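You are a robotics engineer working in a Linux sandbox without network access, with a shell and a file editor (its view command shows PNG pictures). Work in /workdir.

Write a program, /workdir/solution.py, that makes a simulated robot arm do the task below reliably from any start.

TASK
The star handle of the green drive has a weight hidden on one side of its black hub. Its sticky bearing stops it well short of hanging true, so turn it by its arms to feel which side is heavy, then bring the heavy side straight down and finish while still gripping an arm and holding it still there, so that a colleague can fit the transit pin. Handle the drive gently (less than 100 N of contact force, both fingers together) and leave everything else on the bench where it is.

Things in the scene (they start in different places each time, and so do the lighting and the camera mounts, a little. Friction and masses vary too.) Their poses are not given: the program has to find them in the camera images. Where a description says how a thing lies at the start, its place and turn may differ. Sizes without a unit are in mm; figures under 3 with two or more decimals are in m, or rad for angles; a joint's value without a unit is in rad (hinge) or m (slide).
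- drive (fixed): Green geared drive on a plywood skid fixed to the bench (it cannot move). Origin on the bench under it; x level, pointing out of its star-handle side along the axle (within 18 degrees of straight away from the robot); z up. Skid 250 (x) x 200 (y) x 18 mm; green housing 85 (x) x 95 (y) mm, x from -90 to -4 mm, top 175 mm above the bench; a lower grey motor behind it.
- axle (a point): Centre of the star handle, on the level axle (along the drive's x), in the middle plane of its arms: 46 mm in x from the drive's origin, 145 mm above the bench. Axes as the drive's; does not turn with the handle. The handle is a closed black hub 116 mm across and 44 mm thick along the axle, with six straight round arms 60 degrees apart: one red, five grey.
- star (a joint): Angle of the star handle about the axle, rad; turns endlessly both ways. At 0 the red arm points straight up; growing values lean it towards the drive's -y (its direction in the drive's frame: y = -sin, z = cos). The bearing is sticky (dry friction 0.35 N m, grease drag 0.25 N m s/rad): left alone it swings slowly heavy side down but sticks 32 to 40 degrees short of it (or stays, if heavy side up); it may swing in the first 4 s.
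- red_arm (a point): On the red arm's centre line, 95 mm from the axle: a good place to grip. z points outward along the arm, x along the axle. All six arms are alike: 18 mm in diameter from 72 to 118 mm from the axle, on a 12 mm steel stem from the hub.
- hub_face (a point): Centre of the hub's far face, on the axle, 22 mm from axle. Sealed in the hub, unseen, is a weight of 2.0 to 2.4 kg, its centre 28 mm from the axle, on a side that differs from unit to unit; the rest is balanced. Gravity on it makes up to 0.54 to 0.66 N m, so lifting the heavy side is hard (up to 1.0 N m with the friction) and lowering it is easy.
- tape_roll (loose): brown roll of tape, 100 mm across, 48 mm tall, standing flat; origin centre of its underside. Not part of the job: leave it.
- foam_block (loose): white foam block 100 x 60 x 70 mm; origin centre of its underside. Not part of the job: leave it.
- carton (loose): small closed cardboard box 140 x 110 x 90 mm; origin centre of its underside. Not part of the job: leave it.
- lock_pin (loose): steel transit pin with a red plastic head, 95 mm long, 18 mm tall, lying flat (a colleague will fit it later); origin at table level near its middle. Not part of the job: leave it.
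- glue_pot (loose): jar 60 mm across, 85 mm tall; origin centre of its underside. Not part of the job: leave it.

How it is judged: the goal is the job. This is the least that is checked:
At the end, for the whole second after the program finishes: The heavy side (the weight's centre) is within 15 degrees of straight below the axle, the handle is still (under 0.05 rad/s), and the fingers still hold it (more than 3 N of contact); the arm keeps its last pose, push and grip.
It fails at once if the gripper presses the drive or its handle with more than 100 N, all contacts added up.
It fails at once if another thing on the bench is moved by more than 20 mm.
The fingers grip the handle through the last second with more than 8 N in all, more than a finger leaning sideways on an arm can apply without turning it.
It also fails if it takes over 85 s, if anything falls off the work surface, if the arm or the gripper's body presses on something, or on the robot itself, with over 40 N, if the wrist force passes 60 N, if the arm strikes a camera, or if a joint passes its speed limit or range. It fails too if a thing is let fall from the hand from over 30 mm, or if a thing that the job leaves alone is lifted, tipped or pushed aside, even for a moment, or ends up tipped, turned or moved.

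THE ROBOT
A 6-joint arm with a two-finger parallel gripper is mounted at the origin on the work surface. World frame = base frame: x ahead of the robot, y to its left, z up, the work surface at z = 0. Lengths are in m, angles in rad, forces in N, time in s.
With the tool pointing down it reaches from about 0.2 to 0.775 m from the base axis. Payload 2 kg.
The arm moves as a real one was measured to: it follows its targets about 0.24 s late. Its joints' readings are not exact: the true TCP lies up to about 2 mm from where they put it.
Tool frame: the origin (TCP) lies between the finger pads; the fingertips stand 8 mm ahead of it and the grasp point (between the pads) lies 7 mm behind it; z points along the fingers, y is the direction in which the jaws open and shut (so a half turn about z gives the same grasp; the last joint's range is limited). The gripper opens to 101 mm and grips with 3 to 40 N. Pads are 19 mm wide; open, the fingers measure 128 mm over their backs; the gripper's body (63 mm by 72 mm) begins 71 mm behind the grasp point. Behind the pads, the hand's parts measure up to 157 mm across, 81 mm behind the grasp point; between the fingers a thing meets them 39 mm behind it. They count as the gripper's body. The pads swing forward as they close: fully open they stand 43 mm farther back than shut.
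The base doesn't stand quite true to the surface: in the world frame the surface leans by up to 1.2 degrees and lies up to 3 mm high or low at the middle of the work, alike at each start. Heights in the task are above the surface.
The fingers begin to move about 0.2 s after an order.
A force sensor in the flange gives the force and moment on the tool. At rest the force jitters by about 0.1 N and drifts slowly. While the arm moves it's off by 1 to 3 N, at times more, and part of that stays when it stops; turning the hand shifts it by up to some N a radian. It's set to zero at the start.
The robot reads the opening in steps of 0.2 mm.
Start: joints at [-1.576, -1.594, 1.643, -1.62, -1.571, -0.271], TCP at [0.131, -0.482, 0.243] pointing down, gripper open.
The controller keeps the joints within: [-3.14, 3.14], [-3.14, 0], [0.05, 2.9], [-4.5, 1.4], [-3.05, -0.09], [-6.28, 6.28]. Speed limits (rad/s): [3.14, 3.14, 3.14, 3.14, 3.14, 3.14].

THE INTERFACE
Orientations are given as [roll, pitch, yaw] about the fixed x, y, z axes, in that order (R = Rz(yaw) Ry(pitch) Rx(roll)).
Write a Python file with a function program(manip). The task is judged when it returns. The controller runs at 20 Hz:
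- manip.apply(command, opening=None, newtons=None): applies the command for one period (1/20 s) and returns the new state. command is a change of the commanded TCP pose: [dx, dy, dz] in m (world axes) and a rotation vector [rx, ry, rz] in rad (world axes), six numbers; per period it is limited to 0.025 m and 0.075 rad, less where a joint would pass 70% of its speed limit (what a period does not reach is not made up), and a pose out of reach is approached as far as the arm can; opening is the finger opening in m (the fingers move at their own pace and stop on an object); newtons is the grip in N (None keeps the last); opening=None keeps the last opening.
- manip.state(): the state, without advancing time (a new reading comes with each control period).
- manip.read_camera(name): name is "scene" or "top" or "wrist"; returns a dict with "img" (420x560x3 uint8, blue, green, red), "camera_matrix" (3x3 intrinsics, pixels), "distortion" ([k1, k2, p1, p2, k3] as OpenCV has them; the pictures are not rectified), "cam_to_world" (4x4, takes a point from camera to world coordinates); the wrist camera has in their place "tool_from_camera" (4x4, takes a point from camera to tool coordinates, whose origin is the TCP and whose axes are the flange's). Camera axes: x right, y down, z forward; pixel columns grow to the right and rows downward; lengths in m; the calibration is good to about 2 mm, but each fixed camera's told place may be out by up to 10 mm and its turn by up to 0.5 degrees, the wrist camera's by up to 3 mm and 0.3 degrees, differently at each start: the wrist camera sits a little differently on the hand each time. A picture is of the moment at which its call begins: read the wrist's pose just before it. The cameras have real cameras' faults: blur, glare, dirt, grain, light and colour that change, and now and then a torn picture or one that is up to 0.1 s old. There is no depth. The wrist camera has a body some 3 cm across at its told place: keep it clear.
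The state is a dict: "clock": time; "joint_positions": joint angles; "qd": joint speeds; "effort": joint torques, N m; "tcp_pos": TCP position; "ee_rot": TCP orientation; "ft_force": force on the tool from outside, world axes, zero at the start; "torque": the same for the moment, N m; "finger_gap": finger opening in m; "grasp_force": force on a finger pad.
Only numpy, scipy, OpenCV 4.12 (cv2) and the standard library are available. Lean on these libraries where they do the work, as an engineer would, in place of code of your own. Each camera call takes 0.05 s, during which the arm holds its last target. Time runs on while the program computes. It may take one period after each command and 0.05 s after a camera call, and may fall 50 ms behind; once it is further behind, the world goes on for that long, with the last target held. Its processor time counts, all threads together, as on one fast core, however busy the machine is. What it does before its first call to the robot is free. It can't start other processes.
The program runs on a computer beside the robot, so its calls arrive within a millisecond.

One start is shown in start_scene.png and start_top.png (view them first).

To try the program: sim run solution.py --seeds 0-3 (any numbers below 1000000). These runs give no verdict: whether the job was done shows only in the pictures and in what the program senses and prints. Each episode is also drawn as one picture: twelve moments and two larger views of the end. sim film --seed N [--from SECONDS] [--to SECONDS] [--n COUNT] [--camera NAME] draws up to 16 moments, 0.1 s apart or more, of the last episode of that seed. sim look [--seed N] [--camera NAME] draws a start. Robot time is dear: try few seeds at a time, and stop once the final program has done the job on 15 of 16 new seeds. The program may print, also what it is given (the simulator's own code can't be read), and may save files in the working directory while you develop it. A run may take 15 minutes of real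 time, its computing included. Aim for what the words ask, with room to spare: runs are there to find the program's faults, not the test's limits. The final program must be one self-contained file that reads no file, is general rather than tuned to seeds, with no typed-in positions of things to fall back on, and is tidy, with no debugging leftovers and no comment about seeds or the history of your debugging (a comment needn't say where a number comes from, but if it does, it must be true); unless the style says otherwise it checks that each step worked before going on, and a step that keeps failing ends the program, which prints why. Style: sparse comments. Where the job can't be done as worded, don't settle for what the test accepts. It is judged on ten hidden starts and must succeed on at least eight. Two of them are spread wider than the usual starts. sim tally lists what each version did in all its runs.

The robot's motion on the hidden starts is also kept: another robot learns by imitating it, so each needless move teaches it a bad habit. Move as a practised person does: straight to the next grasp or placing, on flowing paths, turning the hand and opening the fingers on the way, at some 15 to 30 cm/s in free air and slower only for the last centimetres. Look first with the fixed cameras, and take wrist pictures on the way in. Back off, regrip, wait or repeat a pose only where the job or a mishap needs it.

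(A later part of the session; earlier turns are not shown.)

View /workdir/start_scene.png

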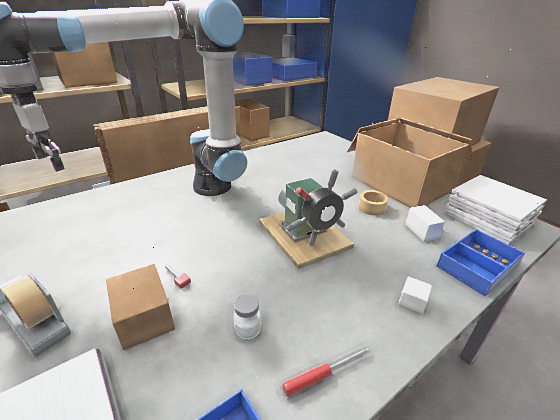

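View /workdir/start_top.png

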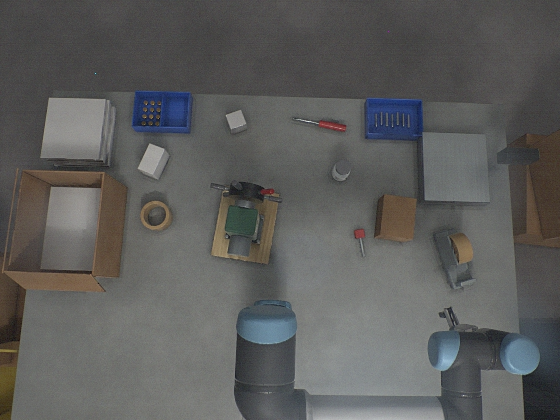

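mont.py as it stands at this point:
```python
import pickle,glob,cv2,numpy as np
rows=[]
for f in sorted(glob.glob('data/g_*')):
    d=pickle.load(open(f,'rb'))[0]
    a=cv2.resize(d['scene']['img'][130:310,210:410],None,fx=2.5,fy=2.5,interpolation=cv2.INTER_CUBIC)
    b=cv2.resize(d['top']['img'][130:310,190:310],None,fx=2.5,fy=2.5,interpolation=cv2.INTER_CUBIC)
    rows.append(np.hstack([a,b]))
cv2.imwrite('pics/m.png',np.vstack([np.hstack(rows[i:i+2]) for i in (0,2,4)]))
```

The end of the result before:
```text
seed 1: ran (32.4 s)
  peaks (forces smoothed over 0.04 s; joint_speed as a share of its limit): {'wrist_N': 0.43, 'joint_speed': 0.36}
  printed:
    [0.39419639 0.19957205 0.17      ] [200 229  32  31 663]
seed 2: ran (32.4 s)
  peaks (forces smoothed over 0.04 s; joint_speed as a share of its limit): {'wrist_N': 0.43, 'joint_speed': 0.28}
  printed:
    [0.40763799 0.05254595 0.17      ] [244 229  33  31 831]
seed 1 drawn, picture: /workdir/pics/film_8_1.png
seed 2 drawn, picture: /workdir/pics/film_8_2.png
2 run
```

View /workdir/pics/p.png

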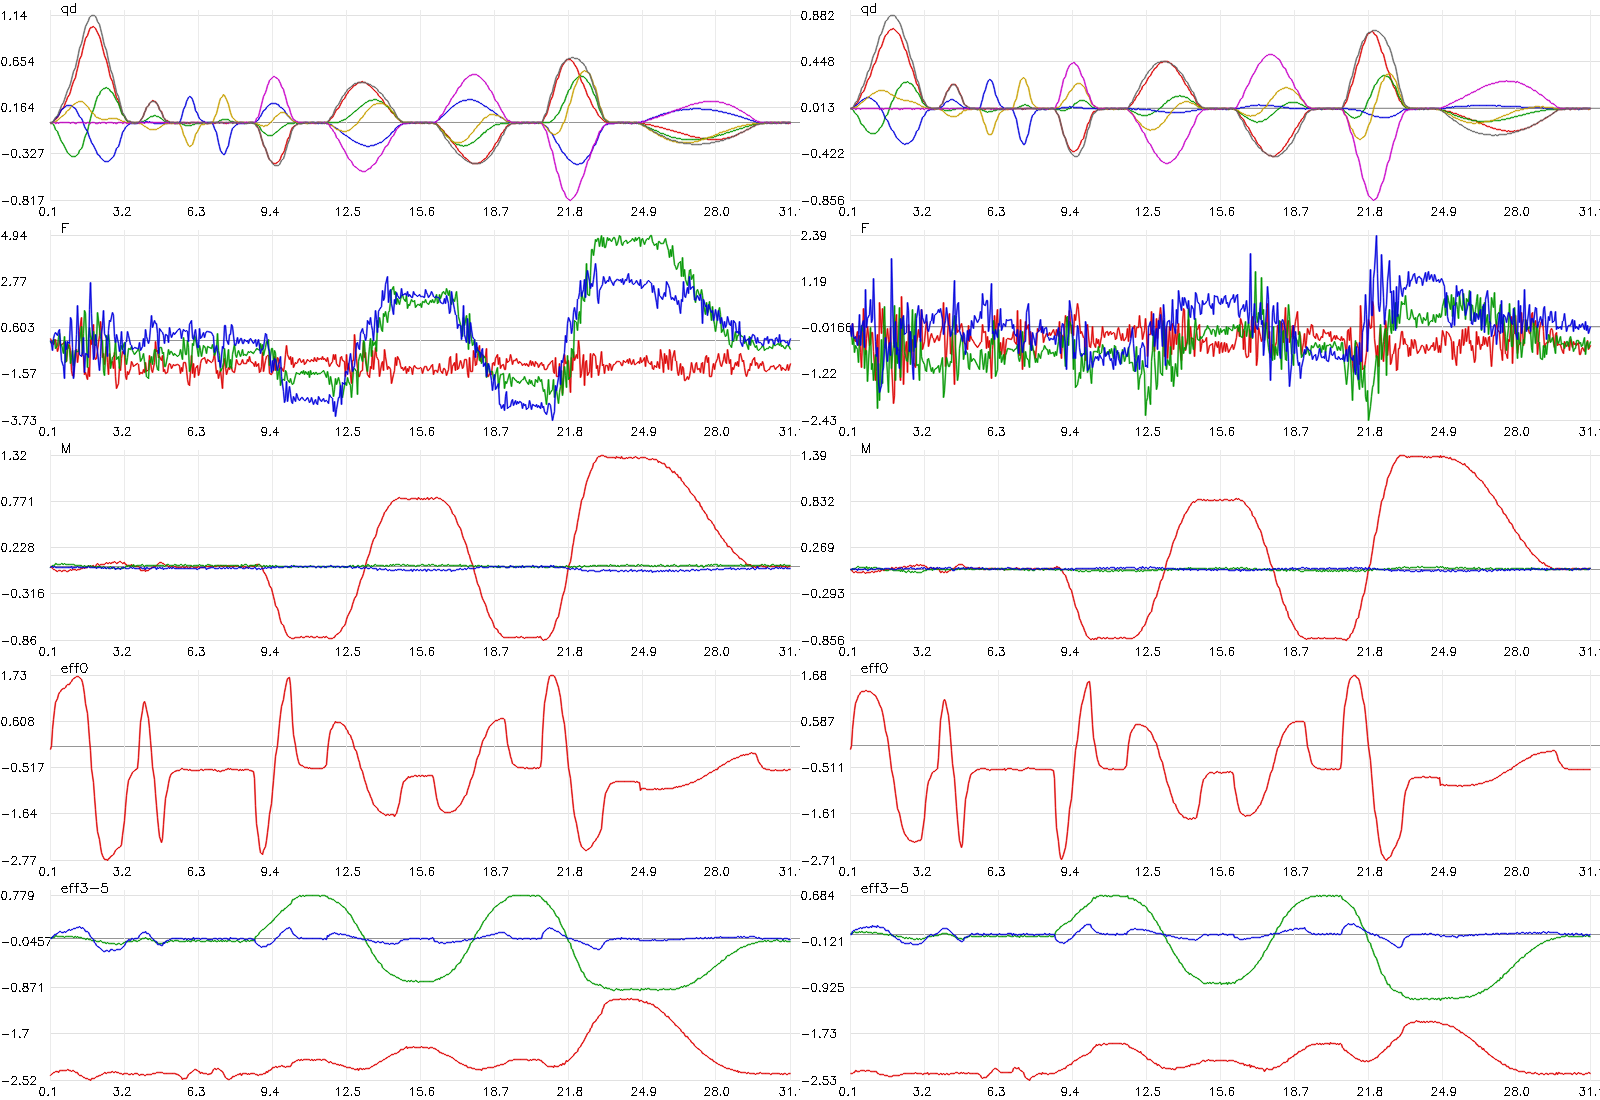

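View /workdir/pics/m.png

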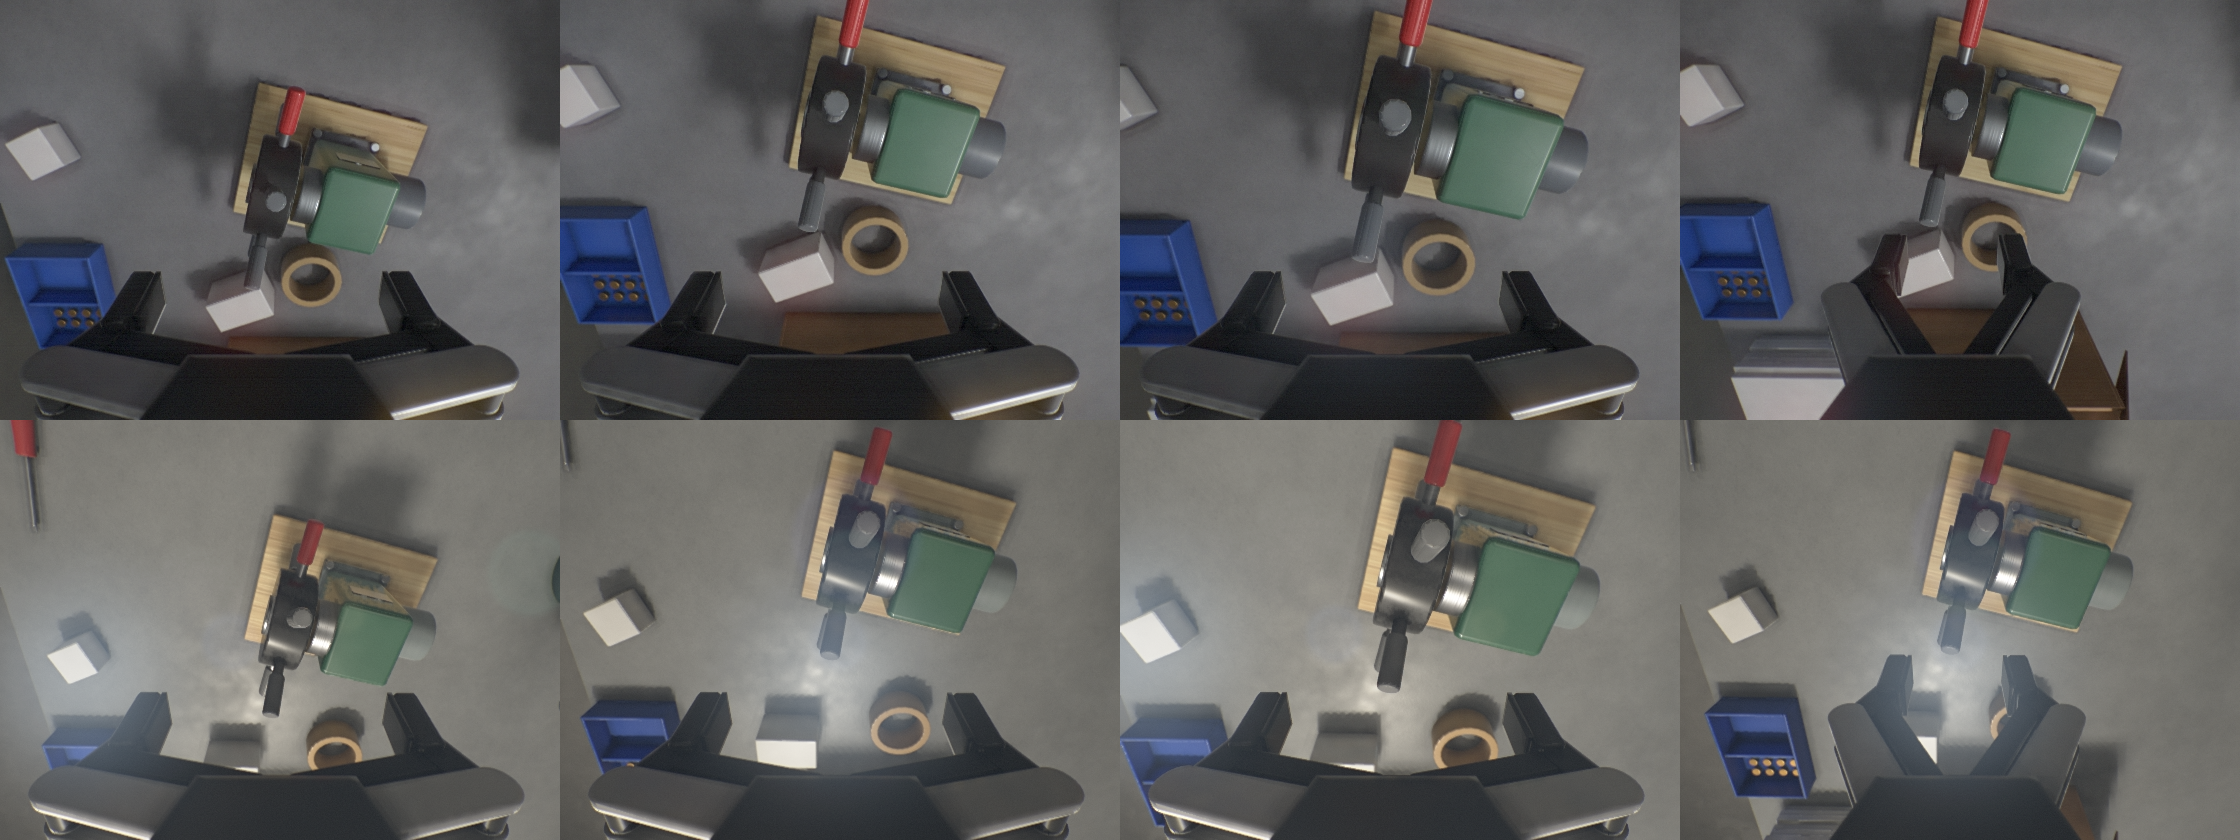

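```bash
cd /workdir; cat > vis.py <<'E'
import cv2
import numpy as np
from scipy.optimize import least_squares
from scipy.spatial.transform import Rotation

X, Y, Z = np.eye(3)

# The drive, in a frame at the centre of the star with x along the axle and z up.
AXLE_HEIGHT = 0.145
PITCH = np.pi / 3
SKID = np.array([[-0.216, -0.100, -0.145], [0.034, 0.100, -0.127]])
HOUSING = np.array([[-0.136, -0.0475, -0.127], [-0.050, 0.0475, 0.030]])
MOTOR = np.array([[-0.205, -0.040, -0.127], [-0.136, 0.040, -0.010]])
COLLAR = np.array([[-0.050, -0.036, -0.036], [-0.024, 0.036, 0.036]])
HUB_RADIUS, HUB_HALF = 0.058, 0.022
ARM_RADIUS, ARM_FROM, ARM_TO = 0.009, 0.072, 0.118


class Failure(Exception):
    pass


def turn(axis, angle):
    return cv2.Rodrigues(axis * float(angle))[0]


def wrap(angle, period=2 * np.pi):
    return (angle + period / 2) % period - period / 2


def unit(v):
    return v / (np.linalg.norm(v, axis=-1, keepdims=True) + 1e-12)


def tool_rotation(state):
    return Rotation.from_euler("xyz", state["ee_rot"]).as_matrix()


class View:
    """One picture with its camera's place in the world."""

    def __init__(self, shot, state):
        self.image = cv2.GaussianBlur(shot["img"].astype(np.float32), (0, 0), 0.8)
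        self.matrix = np.asarray(shot["camera_matrix"], float)
        self.distortion = np.asarray(shot["distortion"], float)
        self.on_wrist = "tool_from_camera" in shot
        if self.on_wrist:
            tool = np.eye(4)
            tool[:3, :3], tool[:3, 3] = tool_rotation(state), state["tcp_pos"]
            place = tool @ shot["tool_from_camera"]
        else:
            place = np.asarray(shot["cam_to_world"])
        self.rotation, self.origin = place[:3, :3], place[:3, 3]

    def project(self, points):
        local = (points - self.origin) @ self.rotation
        return cv2.projectPoints(local, np.zeros(3), np.zeros(3), self.matrix, self.distortion)[0][:, 0]

    def at_height(self, pixel, height):
        xy = cv2.undistortPoints(np.reshape(pixel, (1, 1, 2)), self.matrix, self.distortion)
        ray = self.rotation @ np.append(xy, 1.0)
        return self.origin + ray * (height - self.origin[2]) / ray[2]


# A drive pose is [x, y, z of the star's centre, yaw of the axle, angle of one arm].
def to_world(pose, points, on_star):
    points = np.where(on_star[:, None], points @ turn(X, pose[4]).T, points)
    return pose[:3] + points @ turn(Z, pose[3]).T


def hidden(points, eye):
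    """Which points the drive's own bulk hides from the eye."""
    rays = unit(eye - points)
    starts = points + 0.002 * rays
    blocked = np.zeros(len(points), bool)
    for box in (HOUSING, MOTOR, COLLAR):
        ends = (box[:, None] - starts) / (rays + 1e-12)
        blocked |= np.maximum(ends.min(0).max(1), 0) < ends.max(0).min(1)
    probes = starts + np.arange(0, 0.2, 0.006)[:, None, None] * rays
    in_hub = (abs(probes[..., 0]) < HUB_HALF) & (np.hypot(probes[..., 1], probes[..., 2]) < HUB_RADIUS - 5e-4)
    return blocked | in_hub.any(0)


def outline(view, pose):
    """Points on the drive's visible edges, their directions, and whether they turn with the star."""
    eye = (view.origin - pose[:3]) @ turn(Z, pose[3])
    spin = turn(X, pose[4])
    rows = []

    def add(points, directions, on_star):
        rows.append(np.c_[points, np.broadcast_to(directions, points.shape), np.full(len(points), on_star)])

    def line(a, b, count, on_star=False):
        add(a + np.linspace(0.12, 0.88, count)[:, None] * (b - a), unit(b - a), on_star)

    def cylinder(a, b, radius, seen_from, rim_count, on_star):
        axis = unit(b - a)
        across = seen_from - a - axis * (axis @ (seen_from - a))
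        near, side = unit(across), np.cross(axis, unit(across))
        graze = min(radius / np.linalg.norm(across), 1.0)
        for sign in (-1, 1):
            offset = radius * (graze * near + sign * np.sqrt(1 - graze ** 2) * side)
            line(a + offset, b + offset, 5, on_star)
        angles = np.linspace(0, 2 * np.pi, rim_count, endpoint=False)[:, None]
        spokes = np.cos(angles) * near + np.sin(angles) * side
        for end, outward in ((b, axis),) if on_star else ((b, axis), (a, -axis)):
            seen = spokes[(spokes @ near > graze) | (outward @ (seen_from - end) > 0)]
            add(end + radius * seen, np.cross(axis, seen), on_star)

    for box, count in ((SKID, 12), (HOUSING, 6)):
        corners = [np.array([box[i, 0], box[j, 1], box[1, 2]]) for i, j in ((0, 0), (0, 1), (1, 1), (1, 0))]
        for k in range(4):
            line(corners[k - 1], corners[k], count)
    cylinder(-HUB_HALF * X, HUB_HALF * X, HUB_RADIUS, eye, 40, False)
    for k in range(6):
        along = turn(X, k * PITCH) @ Z
        cylinder(ARM_FROM * along, ARM_TO * along, ARM_RADIUS, eye @ spin, 8, True)

    rows = np.vstack(rows)
    points, directions, on_star = rows[:, :3], rows[:, 3:6], rows[:, 6] > 0
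    pixels = view.project(to_world(pose, points, on_star))
    height, width = view.image.shape[:2]
    lowest = 0.56 * height if view.on_wrist else height - 8  # the fingers fill the rest
    keep = np.all((pixels > 8) & (pixels < [width - 8, lowest]), axis=1)
    keep &= ~hidden(np.where(on_star[:, None], points @ spin.T, points), eye)
    return points[keep], directions[keep], on_star[keep]


def edge_profiles(view, pose, edges, reach):
    """Edge strength (0 to 1) across each model edge, at offsets of up to reach pixels."""
    points, directions, on_star = edges
    pixels = view.project(to_world(pose, points, on_star))
    along = unit(view.project(to_world(pose, points + 1e-3 * directions, on_star)) - pixels)
    normals = along[:, ::-1] * [1, -1]
    steps = np.arange(-reach - 0.5, reach + 0.75, 0.5)
    grid = pixels[:, None] + steps[:, None] * normals[:, None]
    colour = sum(cv2.remap(view.image, (grid + k * along[:, None]).astype(np.float32), None,
                           cv2.INTER_LINEAR, borderMode=cv2.BORDER_REPLICATE) for k in (-1.5, 0, 1.5))
    level = np.log(colour / 3 + 25)
    slope = level[:, 2:] - level[:, :-2]
    contrast = slope.mean(2) ** 2 + 6 * slope.var(2)
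    return pixels, normals, steps[1:-1], np.sqrt(contrast) / (np.sqrt(contrast) + 0.08)


def edge_score(view, pose, on_star):
    """Mean edge strength along the arms, or along the fixed parts."""
    edges = outline(view, pose)
    edges = [e[edges[2] == on_star] for e in edges]
    return edge_profiles(view, pose, edges, 1)[3].max(1).mean() if len(edges[0]) else 0.0


def fit_pose(view, prior, spread, reaches):
    """Pulls the model's edges onto the picture's. Returns the pose and the share of edges matched."""
    pose, matched = prior.copy(), 0.0
    for reach in reaches:
        edges = points, _, on_star = outline(view, pose)
        if len(points) < 40:
            return prior, 0.0
        pixels, normals, steps, strength = edge_profiles(view, pose, edges, reach)
        best = np.argmax(strength * (1 - 0.25 * (steps / reach) ** 2), axis=1)
        offsets, weights = steps[best], strength[np.arange(len(best)), best]
        jacobian = np.stack([np.sum((view.project(to_world(pose + d, points, on_star)) - pixels) * normals, 1)
                             for d in 1e-4 * np.eye(5)], 1) / 1e-4 * spread
        so_far = (pose - prior) / spread
        change = least_squares(lambda d: np.r_[weights * (jacobian @ d - offsets), 0.5 * (so_far + d)],
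                               np.zeros(5), lambda d: np.r_[weights[:, None] * jacobian, 0.5 * np.eye(5)],
                               loss="soft_l1", f_scale=0.3, max_nfev=12).x
        pose += change * spread
        matched = np.mean((abs(jacobian @ change - offsets) < 1.2) & (weights > 0.3))
    return pose, matched


def best_along(view, pose, index, values, on_star):
    trials = np.tile(pose, (len(values), 1))
    trials[:, index] = values
    return max(trials, key=lambda trial: edge_score(view, trial, on_star))


LOOSE = np.array([0.015, 0.015, 0.005, 0.1, 0.2])


def find_drive(top):
    blue, green, red = cv2.split(cv2.GaussianBlur(top.image, (0, 0), 1.5) / np.median(top.image[::4, ::4], (0, 1)))
    mask = (green - np.maximum(red, blue)) / (green + 0.1) > 0.07
    mask = cv2.morphologyEx(mask.astype(np.uint8), cv2.MORPH_OPEN, np.ones((5, 5), np.uint8))
    count, _, stats, centres = cv2.connectedComponentsWithStats(mask)
    if count < 2:
        return None, 0.0
    lid = top.at_height(centres[1 + np.argmax(stats[1:, cv2.CC_STAT_AREA])], AXLE_HEIGHT + HOUSING[1, 2])
    lid_offset = np.array([HOUSING[:, 0].mean(), 0, HOUSING[1, 2]])
    trials = [np.r_[lid - turn(Z, yaw) @ lid_offset, yaw, 0] for yaw in np.arange(-0.9, 0.91, 0.05)]
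    trials.sort(key=lambda trial: -edge_score(top, trial, False))
    return max((fit_pose(top, trial, LOOSE, (5, 3, 2)) for trial in trials[:3]), key=lambda fit: fit[1])


def find_star(view, pose):
    return best_along(view, pose, 4, pose[4] + np.linspace(-PITCH / 2, PITCH / 2, 15, endpoint=False), True)
E
cat > tv.py <<'E'
from vis import *
import pickle,glob,time
np.set_printoptions(precision=4,suppress=True,linewidth=150)
def draw(v,pose,size=400):
    p,_,o=outline(v,pose); px=v.project(to_world(pose,p,o)); c=(px.min(0)+px.max(0))/2; s=size/(np.ptp(px,axis=0).max()*1.25)
    M=np.array([[s,0,size/2-s*c[0]],[0,s,size/2-s*c[1]]]); im=cv2.warpAffine(v.image,M,(size,size),flags=cv2.INTER_CUBIC).clip(0,255).astype(np.uint8)
    for q,k in zip(px*s+M[:,2],o): cv2.circle(im,tuple(np.round(q).astype(int).tolist()),1,(0,255,255) if k else (255,0,255),-1)
    return im
if __name__=='__main__':
  ims=[]
  for f in sorted(glob.glob('data/g_*')):
    for d in pickle.load(open(f,'rb')):
        t=time.process_time()
        top,sc=View(d['top'],d['s']),View(d['scene'],d['s'])
        p,m=find_drive(top); q,m2=fit_pose(sc,p,LOOSE,(8,5)); q=find_star(sc,q); q,m2=fit_pose(sc,q,LOOSE,(4,3,2))
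        print(p,round(m,2),q,round(m2,2),round(time.process_time()-t,2))
    ims+=[draw(top,p),draw(sc,q)]
  for f in sorted(glob.glob('data/e1_*')):
    log,pics=pickle.load(open(f,'rb')); V=[View(c,s) for n,s,c in pics]
    p,m=find_drive(V[0]); q,m2=fit_pose(V[1],p,LOOSE,(8,5)); q=find_star(V[1],q); q,m2=fit_pose(V[1],q,LOOSE,(4,3,2)); print(p,q)
    for v in V[2:]:
        t=time.process_time();w,m=fit_pose(v,q,LOOSE,(14,8,4,2) if v.on_wrist else (3,2)); print(v.on_wrist,w,m,time.process_time()-t)
        if v.on_wrist: ims.append(draw(v,w))
  cv2.imwrite('pics/m.png',np.vstack([np.hstack(ims[i:i+4]) for i in range(0,20,4)]))
E
python3 tv.py
```

View /workdir/pics/m.png

```text
[ 0.5472 -0.1331  0.1103  0.0325  0.1891] 0.9 [ 0.4771 -0.095   0.0529 -0.0027  0.4499] 0.6 0.29
[ 0.5474 -0.1321  0.111   0.0504 -0.0814] 0.92 [ 0.4968 -0.1066  0.0709 -0.0371  0.0404] 0.48 0.28
[ 0.5465 -0.1325  0.1162  0.0271  0.0863] 0.8 [ 0.4967 -0.1096  0.0693 -0.0203 -0.1055] 0.5 0.29
[ 0.4616 -0.1478  0.1188 -0.2722 -0.1197] 0.85 [ 0.4558 -0.1466  0.1253 -0.2674 -0.2108] 0.69 0.3
[ 0.4618 -0.1484  0.1179 -0.2734 -0.1088] 0.87 [ 0.4548 -0.1462  0.1253 -0.2701 -0.186 ] 0.67 0.3
[ 0.4618 -0.1478  0.1172 -0.2703 -0.1049] 0.84 [ 0.4547 -0.1453  0.1241 -0.2696 -0.1755] 0.7 0.29
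[ 0.5078  0.0327  0.1137 -0.2517 -0.1224] 0.96 [ 0.4729  0.0656  0.1029 -0.1698  0.0052] 0.53 0.29
[ 0.5067  0.0325  0.1192 -0.2505  0.1237] 0.94 [ 0.4824  0.0583  0.1134 -0.1782  0.2488] 0.58 0.27
[ 0.5068  0.0316  0.1155 -0.2705  0.0611] 0.91 [ 0.4852  0.0498  0.1113 -0.3088  0.0369] 0.43 0.27
[ 0.4924  0.1821  0.1116 -0.234   0.0122] 0.92 [ 0.4851  0.1698  0.1391 -0.2147 -0.0222] 0.83 0.29
[ 0.4915  0.1807  0.1144 -0.2388  0.1535] 0.91 [ 0.4848  0.1694  0.1399 -0.2222  0.1315] 0.84 0.29
[ 0.4902  0.1785  0.1185 -0.2584  0.0552] 0.86 [ 0.4838  0.1704  0.139  -0.2222  0.2045] 0.81 0.28
[ 0.5208 -0.0674  0.1076 -0.26    0.1238] 0.96 [ 0.4634 -0.0383  0.0703 -0.2773  0.3753] 0.48 0.28
[ 0.5208 -0.0675  0.1078 -0.2622  0.1227] 0.96 [ 0.4695 -0.0427  0.0782 -0.2989 -0.1289] 0.51 0.28
[ 0.5207 -0.0675  0.1086 -0.2621  0.1224] 0.97 [ 0.464  -0.0386  0.071  -0.2766  0.37  ] 0.51 0.28
[ 0.4858  0.1299  0.1135 -0.1132 -0.0928] 0.9 [ 0.4127  0.1973  0.0669 -0.0717 -0.0719] 0.8 0.24
[ 0.486   0.1292  0.1098 -0.1172 -0.1229] 0.81 [ 0.4098  0.1989  0.0492 -0.1434 -0.2141] 0.75 0.2
[ 0.4853  0.1267  0.112  -0.1561  0.0925] 0.88 [ 0.4171  0.1809  0.0591 -0.1973 -0.4688] 0.81 0.2
[ 0.4918  0.1814  0.1122 -0.2362 -0.0179] [ 0.4847  0.1698  0.1392 -0.2172 -0.0009]
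True [ 0.4947  0.1663  0.1362 -0.2333  0.1578] 0.6948051948051948 0.037625166000000654
True [ 0.4951  0.1647  0.1372 -0.2296  0.0846] 0.6956521739130435 0.0401305660000002
False [ 0.489   0.1642  0.142  -0.2396  0.0103] 0.6291079812206573 0.01407032000000008
True [ 0.495   0.1644  0.1381 -0.2281  0.0668] 0.6575342465753424 0.03163757200000017
False [ 0.4865  0.1669  0.1404 -0.2322  0.008 ] 0.6807511737089202 0.01236906900000001
True [ 0.4951  0.1648  0.1364 -0.2281  0.0325] 0.7167630057803468 0.03284975600000006
[ 0.5079  0.0336  0.114  -0.2376 -0.0847] [ 0.4743  0.0633  0.104  -0.1898  0.0208]
True [ 0.4842  0.0411  0.1244 -0.2255 -0.2408] 0.6370967741935484 0.03217228399999961
True [ 0.4727  0.0502  0.1032 -0.1709 -0.0583] 0.3425414364640884 0.03345789099999941
False [ 0.4803  0.063   0.1088 -0.1899  0.0262] 0.42788461538461536 0.014141427000000206
True [ 0.4741  0.0519  0.1073 -0.1871  0.0103] 0.3372093023255814 0.030437498000000396
False [ 0.4806  0.0629  0.109  -0.1936  0.0265] 0.4423076923076923 0.014880366000000755
True [ 0.4728  0.0498  0.1046 -0.1716 -0.0645] 0.3333333333333333 0.04017350200000003
```

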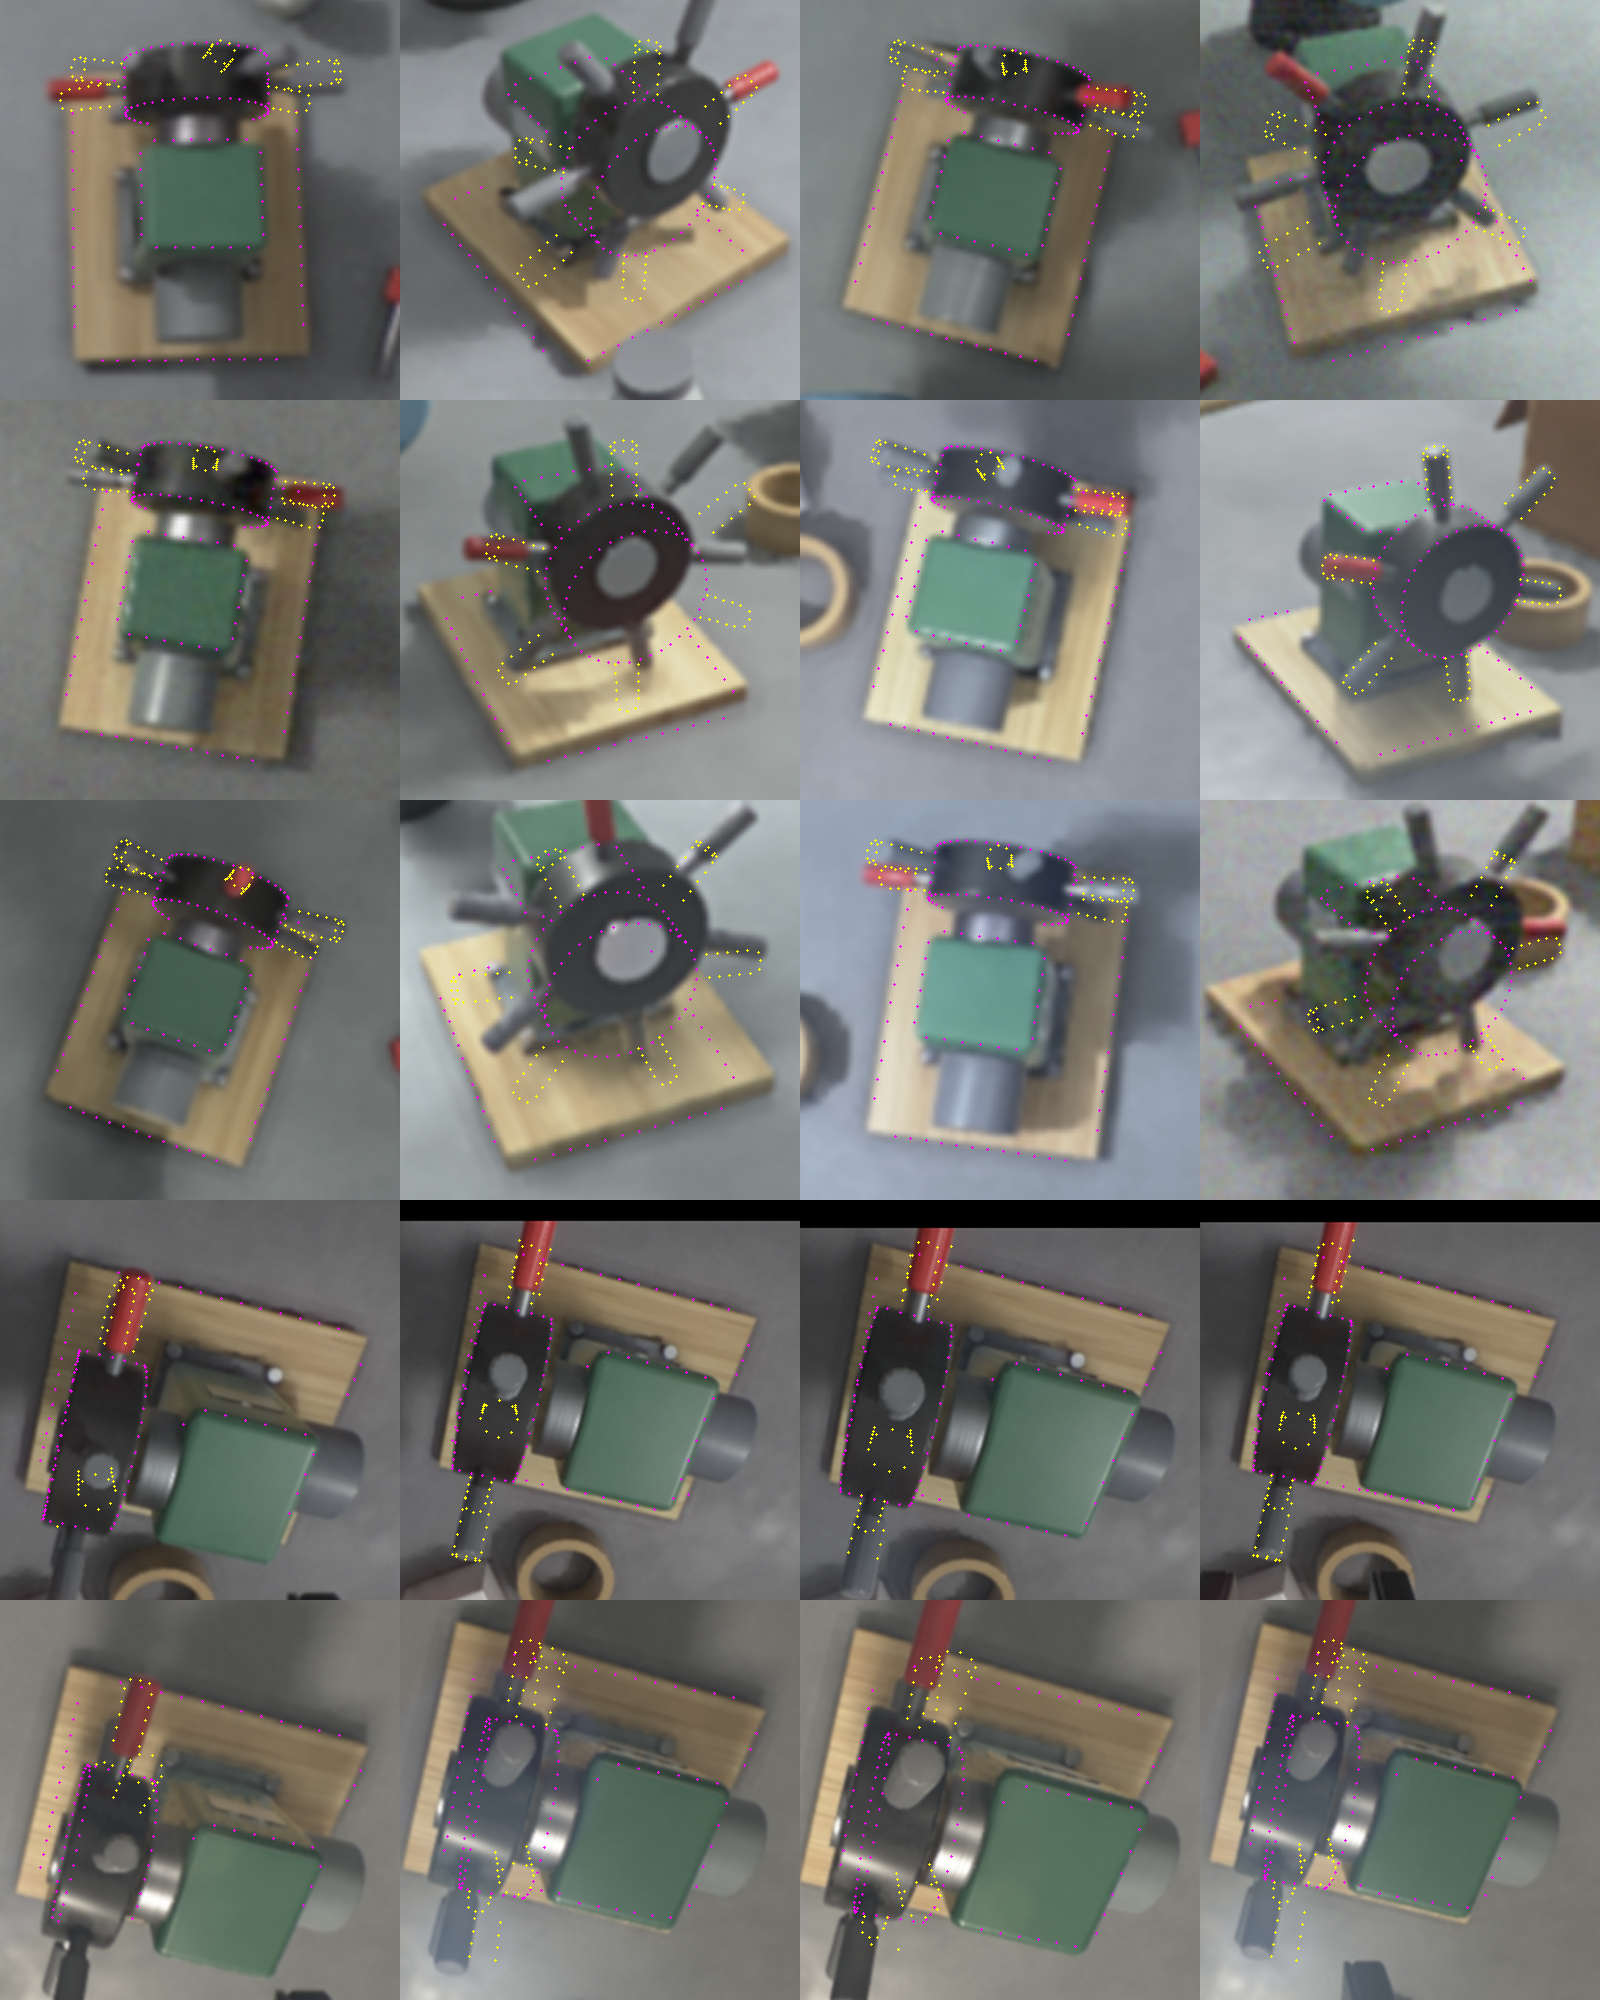

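```bash
cd /workdir; python3 - <<'E'
s=open('vis.py').read()
a=s.index("        change = least_squares("); b=s.index("        pose += change")
s=s[:a]+'''        change = np.zeros(5)
        for scale in np.geomspace(reach, 0.7, 6):
            weighted = jacobian.T * 0.1 * weights ** 2 / (1 + ((jacobian @ change - offsets) / scale) ** 2)
            change = np.linalg.solve(weighted @ jacobian + np.eye(5), weighted @ offsets - so_far)
'''+s[b:]
s=s.replace("from scipy.optimize import least_squares\n","")
s=s.replace("[[-0.216, -0.100, -0.145], [0.034,","[[-0.206, -0.100, -0.145], [0.044,")
s=s.replace("def to_world(","LEAN=np.eye(3)\ndef drive_axes(pose):\n    return LEAN @ turn(Z, pose[3])\n\n\ndef to_world(")
s=s.replace("points @ turn(Z, pose[3]).T","points @ drive_axes(pose).T").replace("pose[:3]) @ turn(Z, pose[3])","pose[:3]) @ drive_axes(pose)")
open('vis.py','w').write(s)
E
cat > cal.py <<'E'
import vis
from tv import *
from scipy.optimize import minimize
ims=[]
for f in sorted(glob.glob('data/e1_*')):
    log,pics=pickle.load(open(f,'rb')); V=[View(c,s) for n,s,c in pics]
    p,m=find_drive(V[0]); q,m2=fit_pose(V[4],p,LOOSE,(8,5)); q=find_star(V[4],q); q,m2=fit_pose(V[4],q,LOOSE,(4,3,2)); print(p,q)
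    W=[v for v in V if v.on_wrist]
    w=fit_pose(W[1],q,LOOSE,(14,8,4,2))[0]; w[4]=q[4]; w=fit_pose(W[1],w,LOOSE,(6,4,2))[0]
    def sc(x,sig):
        vis.LEAN=cv2.Rodrigues(np.r_[x[5:7]*.01,0])[0]; vis.SKID[:,0]=np.array([-.206,.044])+x[7]*.001
        pose=w+x[:5]*[.001,.001,.001,.01,.01]; t=0
        for v in W:
            _,_,st,S=edge_profiles(v,pose,outline(v,pose),8); k=np.exp(-.5*(st/sig)**2); t+=(S**2@k).mean()/k.sum()
        return -t
    x=np.zeros(8)
    for sig in (3,1.5,.5):
        r=minimize(sc,x,args=(sig,),method='Nelder-Mead',options=dict(initial_simplex=np.vstack([x,x+np.eye(8)*sig]),maxfev=600)); x=r.x; print(x,r.fun)
    sc(x,1); pose=w+x[:5]*[.001,.001,.001,.01,.01]; print(pose)
    ims.append(np.hstack([draw(v,pose) for v in W]))
    vis.LEAN=np.eye(3)
    for i in (0,70,len(log)-1): print(log[i][3]['effort'],log[i][3]['joint_positions'])
cv2.imwrite('pics/m.png',np.vstack(ims))
E
python3 cal.py
```

View /workdir/pics/m.png

```text
[ 0.4846  0.1766  0.1452 -0.2434 -0.0139] [ 0.4878  0.1657  0.1426 -0.2319  0.2632]
[-0.3601 -0.7422  2.9592  0.0243 -1.6308  0.8484  0.1252 -1.1588] -0.8105180459769089
[-0.474  -0.9037  2.3037 -0.128  -2.2103  1.2749  0.2042 -0.7131] -1.0728616426186912
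[-0.7655 -1.2214  3.1262 -0.2538 -3.3064  2.1506  0.3796 -0.0675] -1.3179907136517837
[ 0.4943  0.1633  0.1429 -0.2329  0.2418]
[ -0.0893 -20.7788 -22.5619  -2.4331   0.021    0.0051] [-1.5763 -1.5939  1.6434 -1.6203 -1.5708 -0.2713]
[ -0.604  -21.8637 -21.8829  -2.418   -0.0312  -0.0093] [-0.03   -1.5652  1.3271 -1.3326 -1.5708  1.5407]
[ -0.578  -24.5494 -22.0457  -2.4077  -0.0581  -0.0088] [ 0.1314 -1.5093  1.2952 -1.3566 -1.5708  1.7022]
[ 0.5007  0.0325  0.1452 -0.2465 -0.0579] [ 0.4848  0.0342  0.1447 -0.2398 -0.6299]
[-0.7614  0.3046 -1.6088  0.0769 -1.9555  1.1121  1.5431  1.2769] -0.6914140765147412
[-0.6793  0.0833 -1.6052  0.0853 -2.7395  1.2052  1.6351  1.1626] -0.9433212123756644
[-0.6966  0.096  -1.7446  0.1612 -2.8033  1.2497  1.6341  1.1909] -1.2116998635934082
[ 0.4892  0.0337  0.1387 -0.2474 -0.6473]
[ -0.0871 -20.7727 -22.562   -2.4221   0.009   -0.001 ] [-1.5763 -1.5939  1.6434 -1.6203 -1.5708 -0.2713]
[ -0.616  -21.5722 -21.8763  -2.4163  -0.0319  -0.0187] [-0.3256 -1.5658  1.3277 -1.3326 -1.5708  1.2451]
[ -0.5582 -21.7801 -22.0611  -2.4235  -0.0339  -0.0087] [-0.1649 -1.5661  1.3541 -1.3588 -1.5708  1.4059]
```

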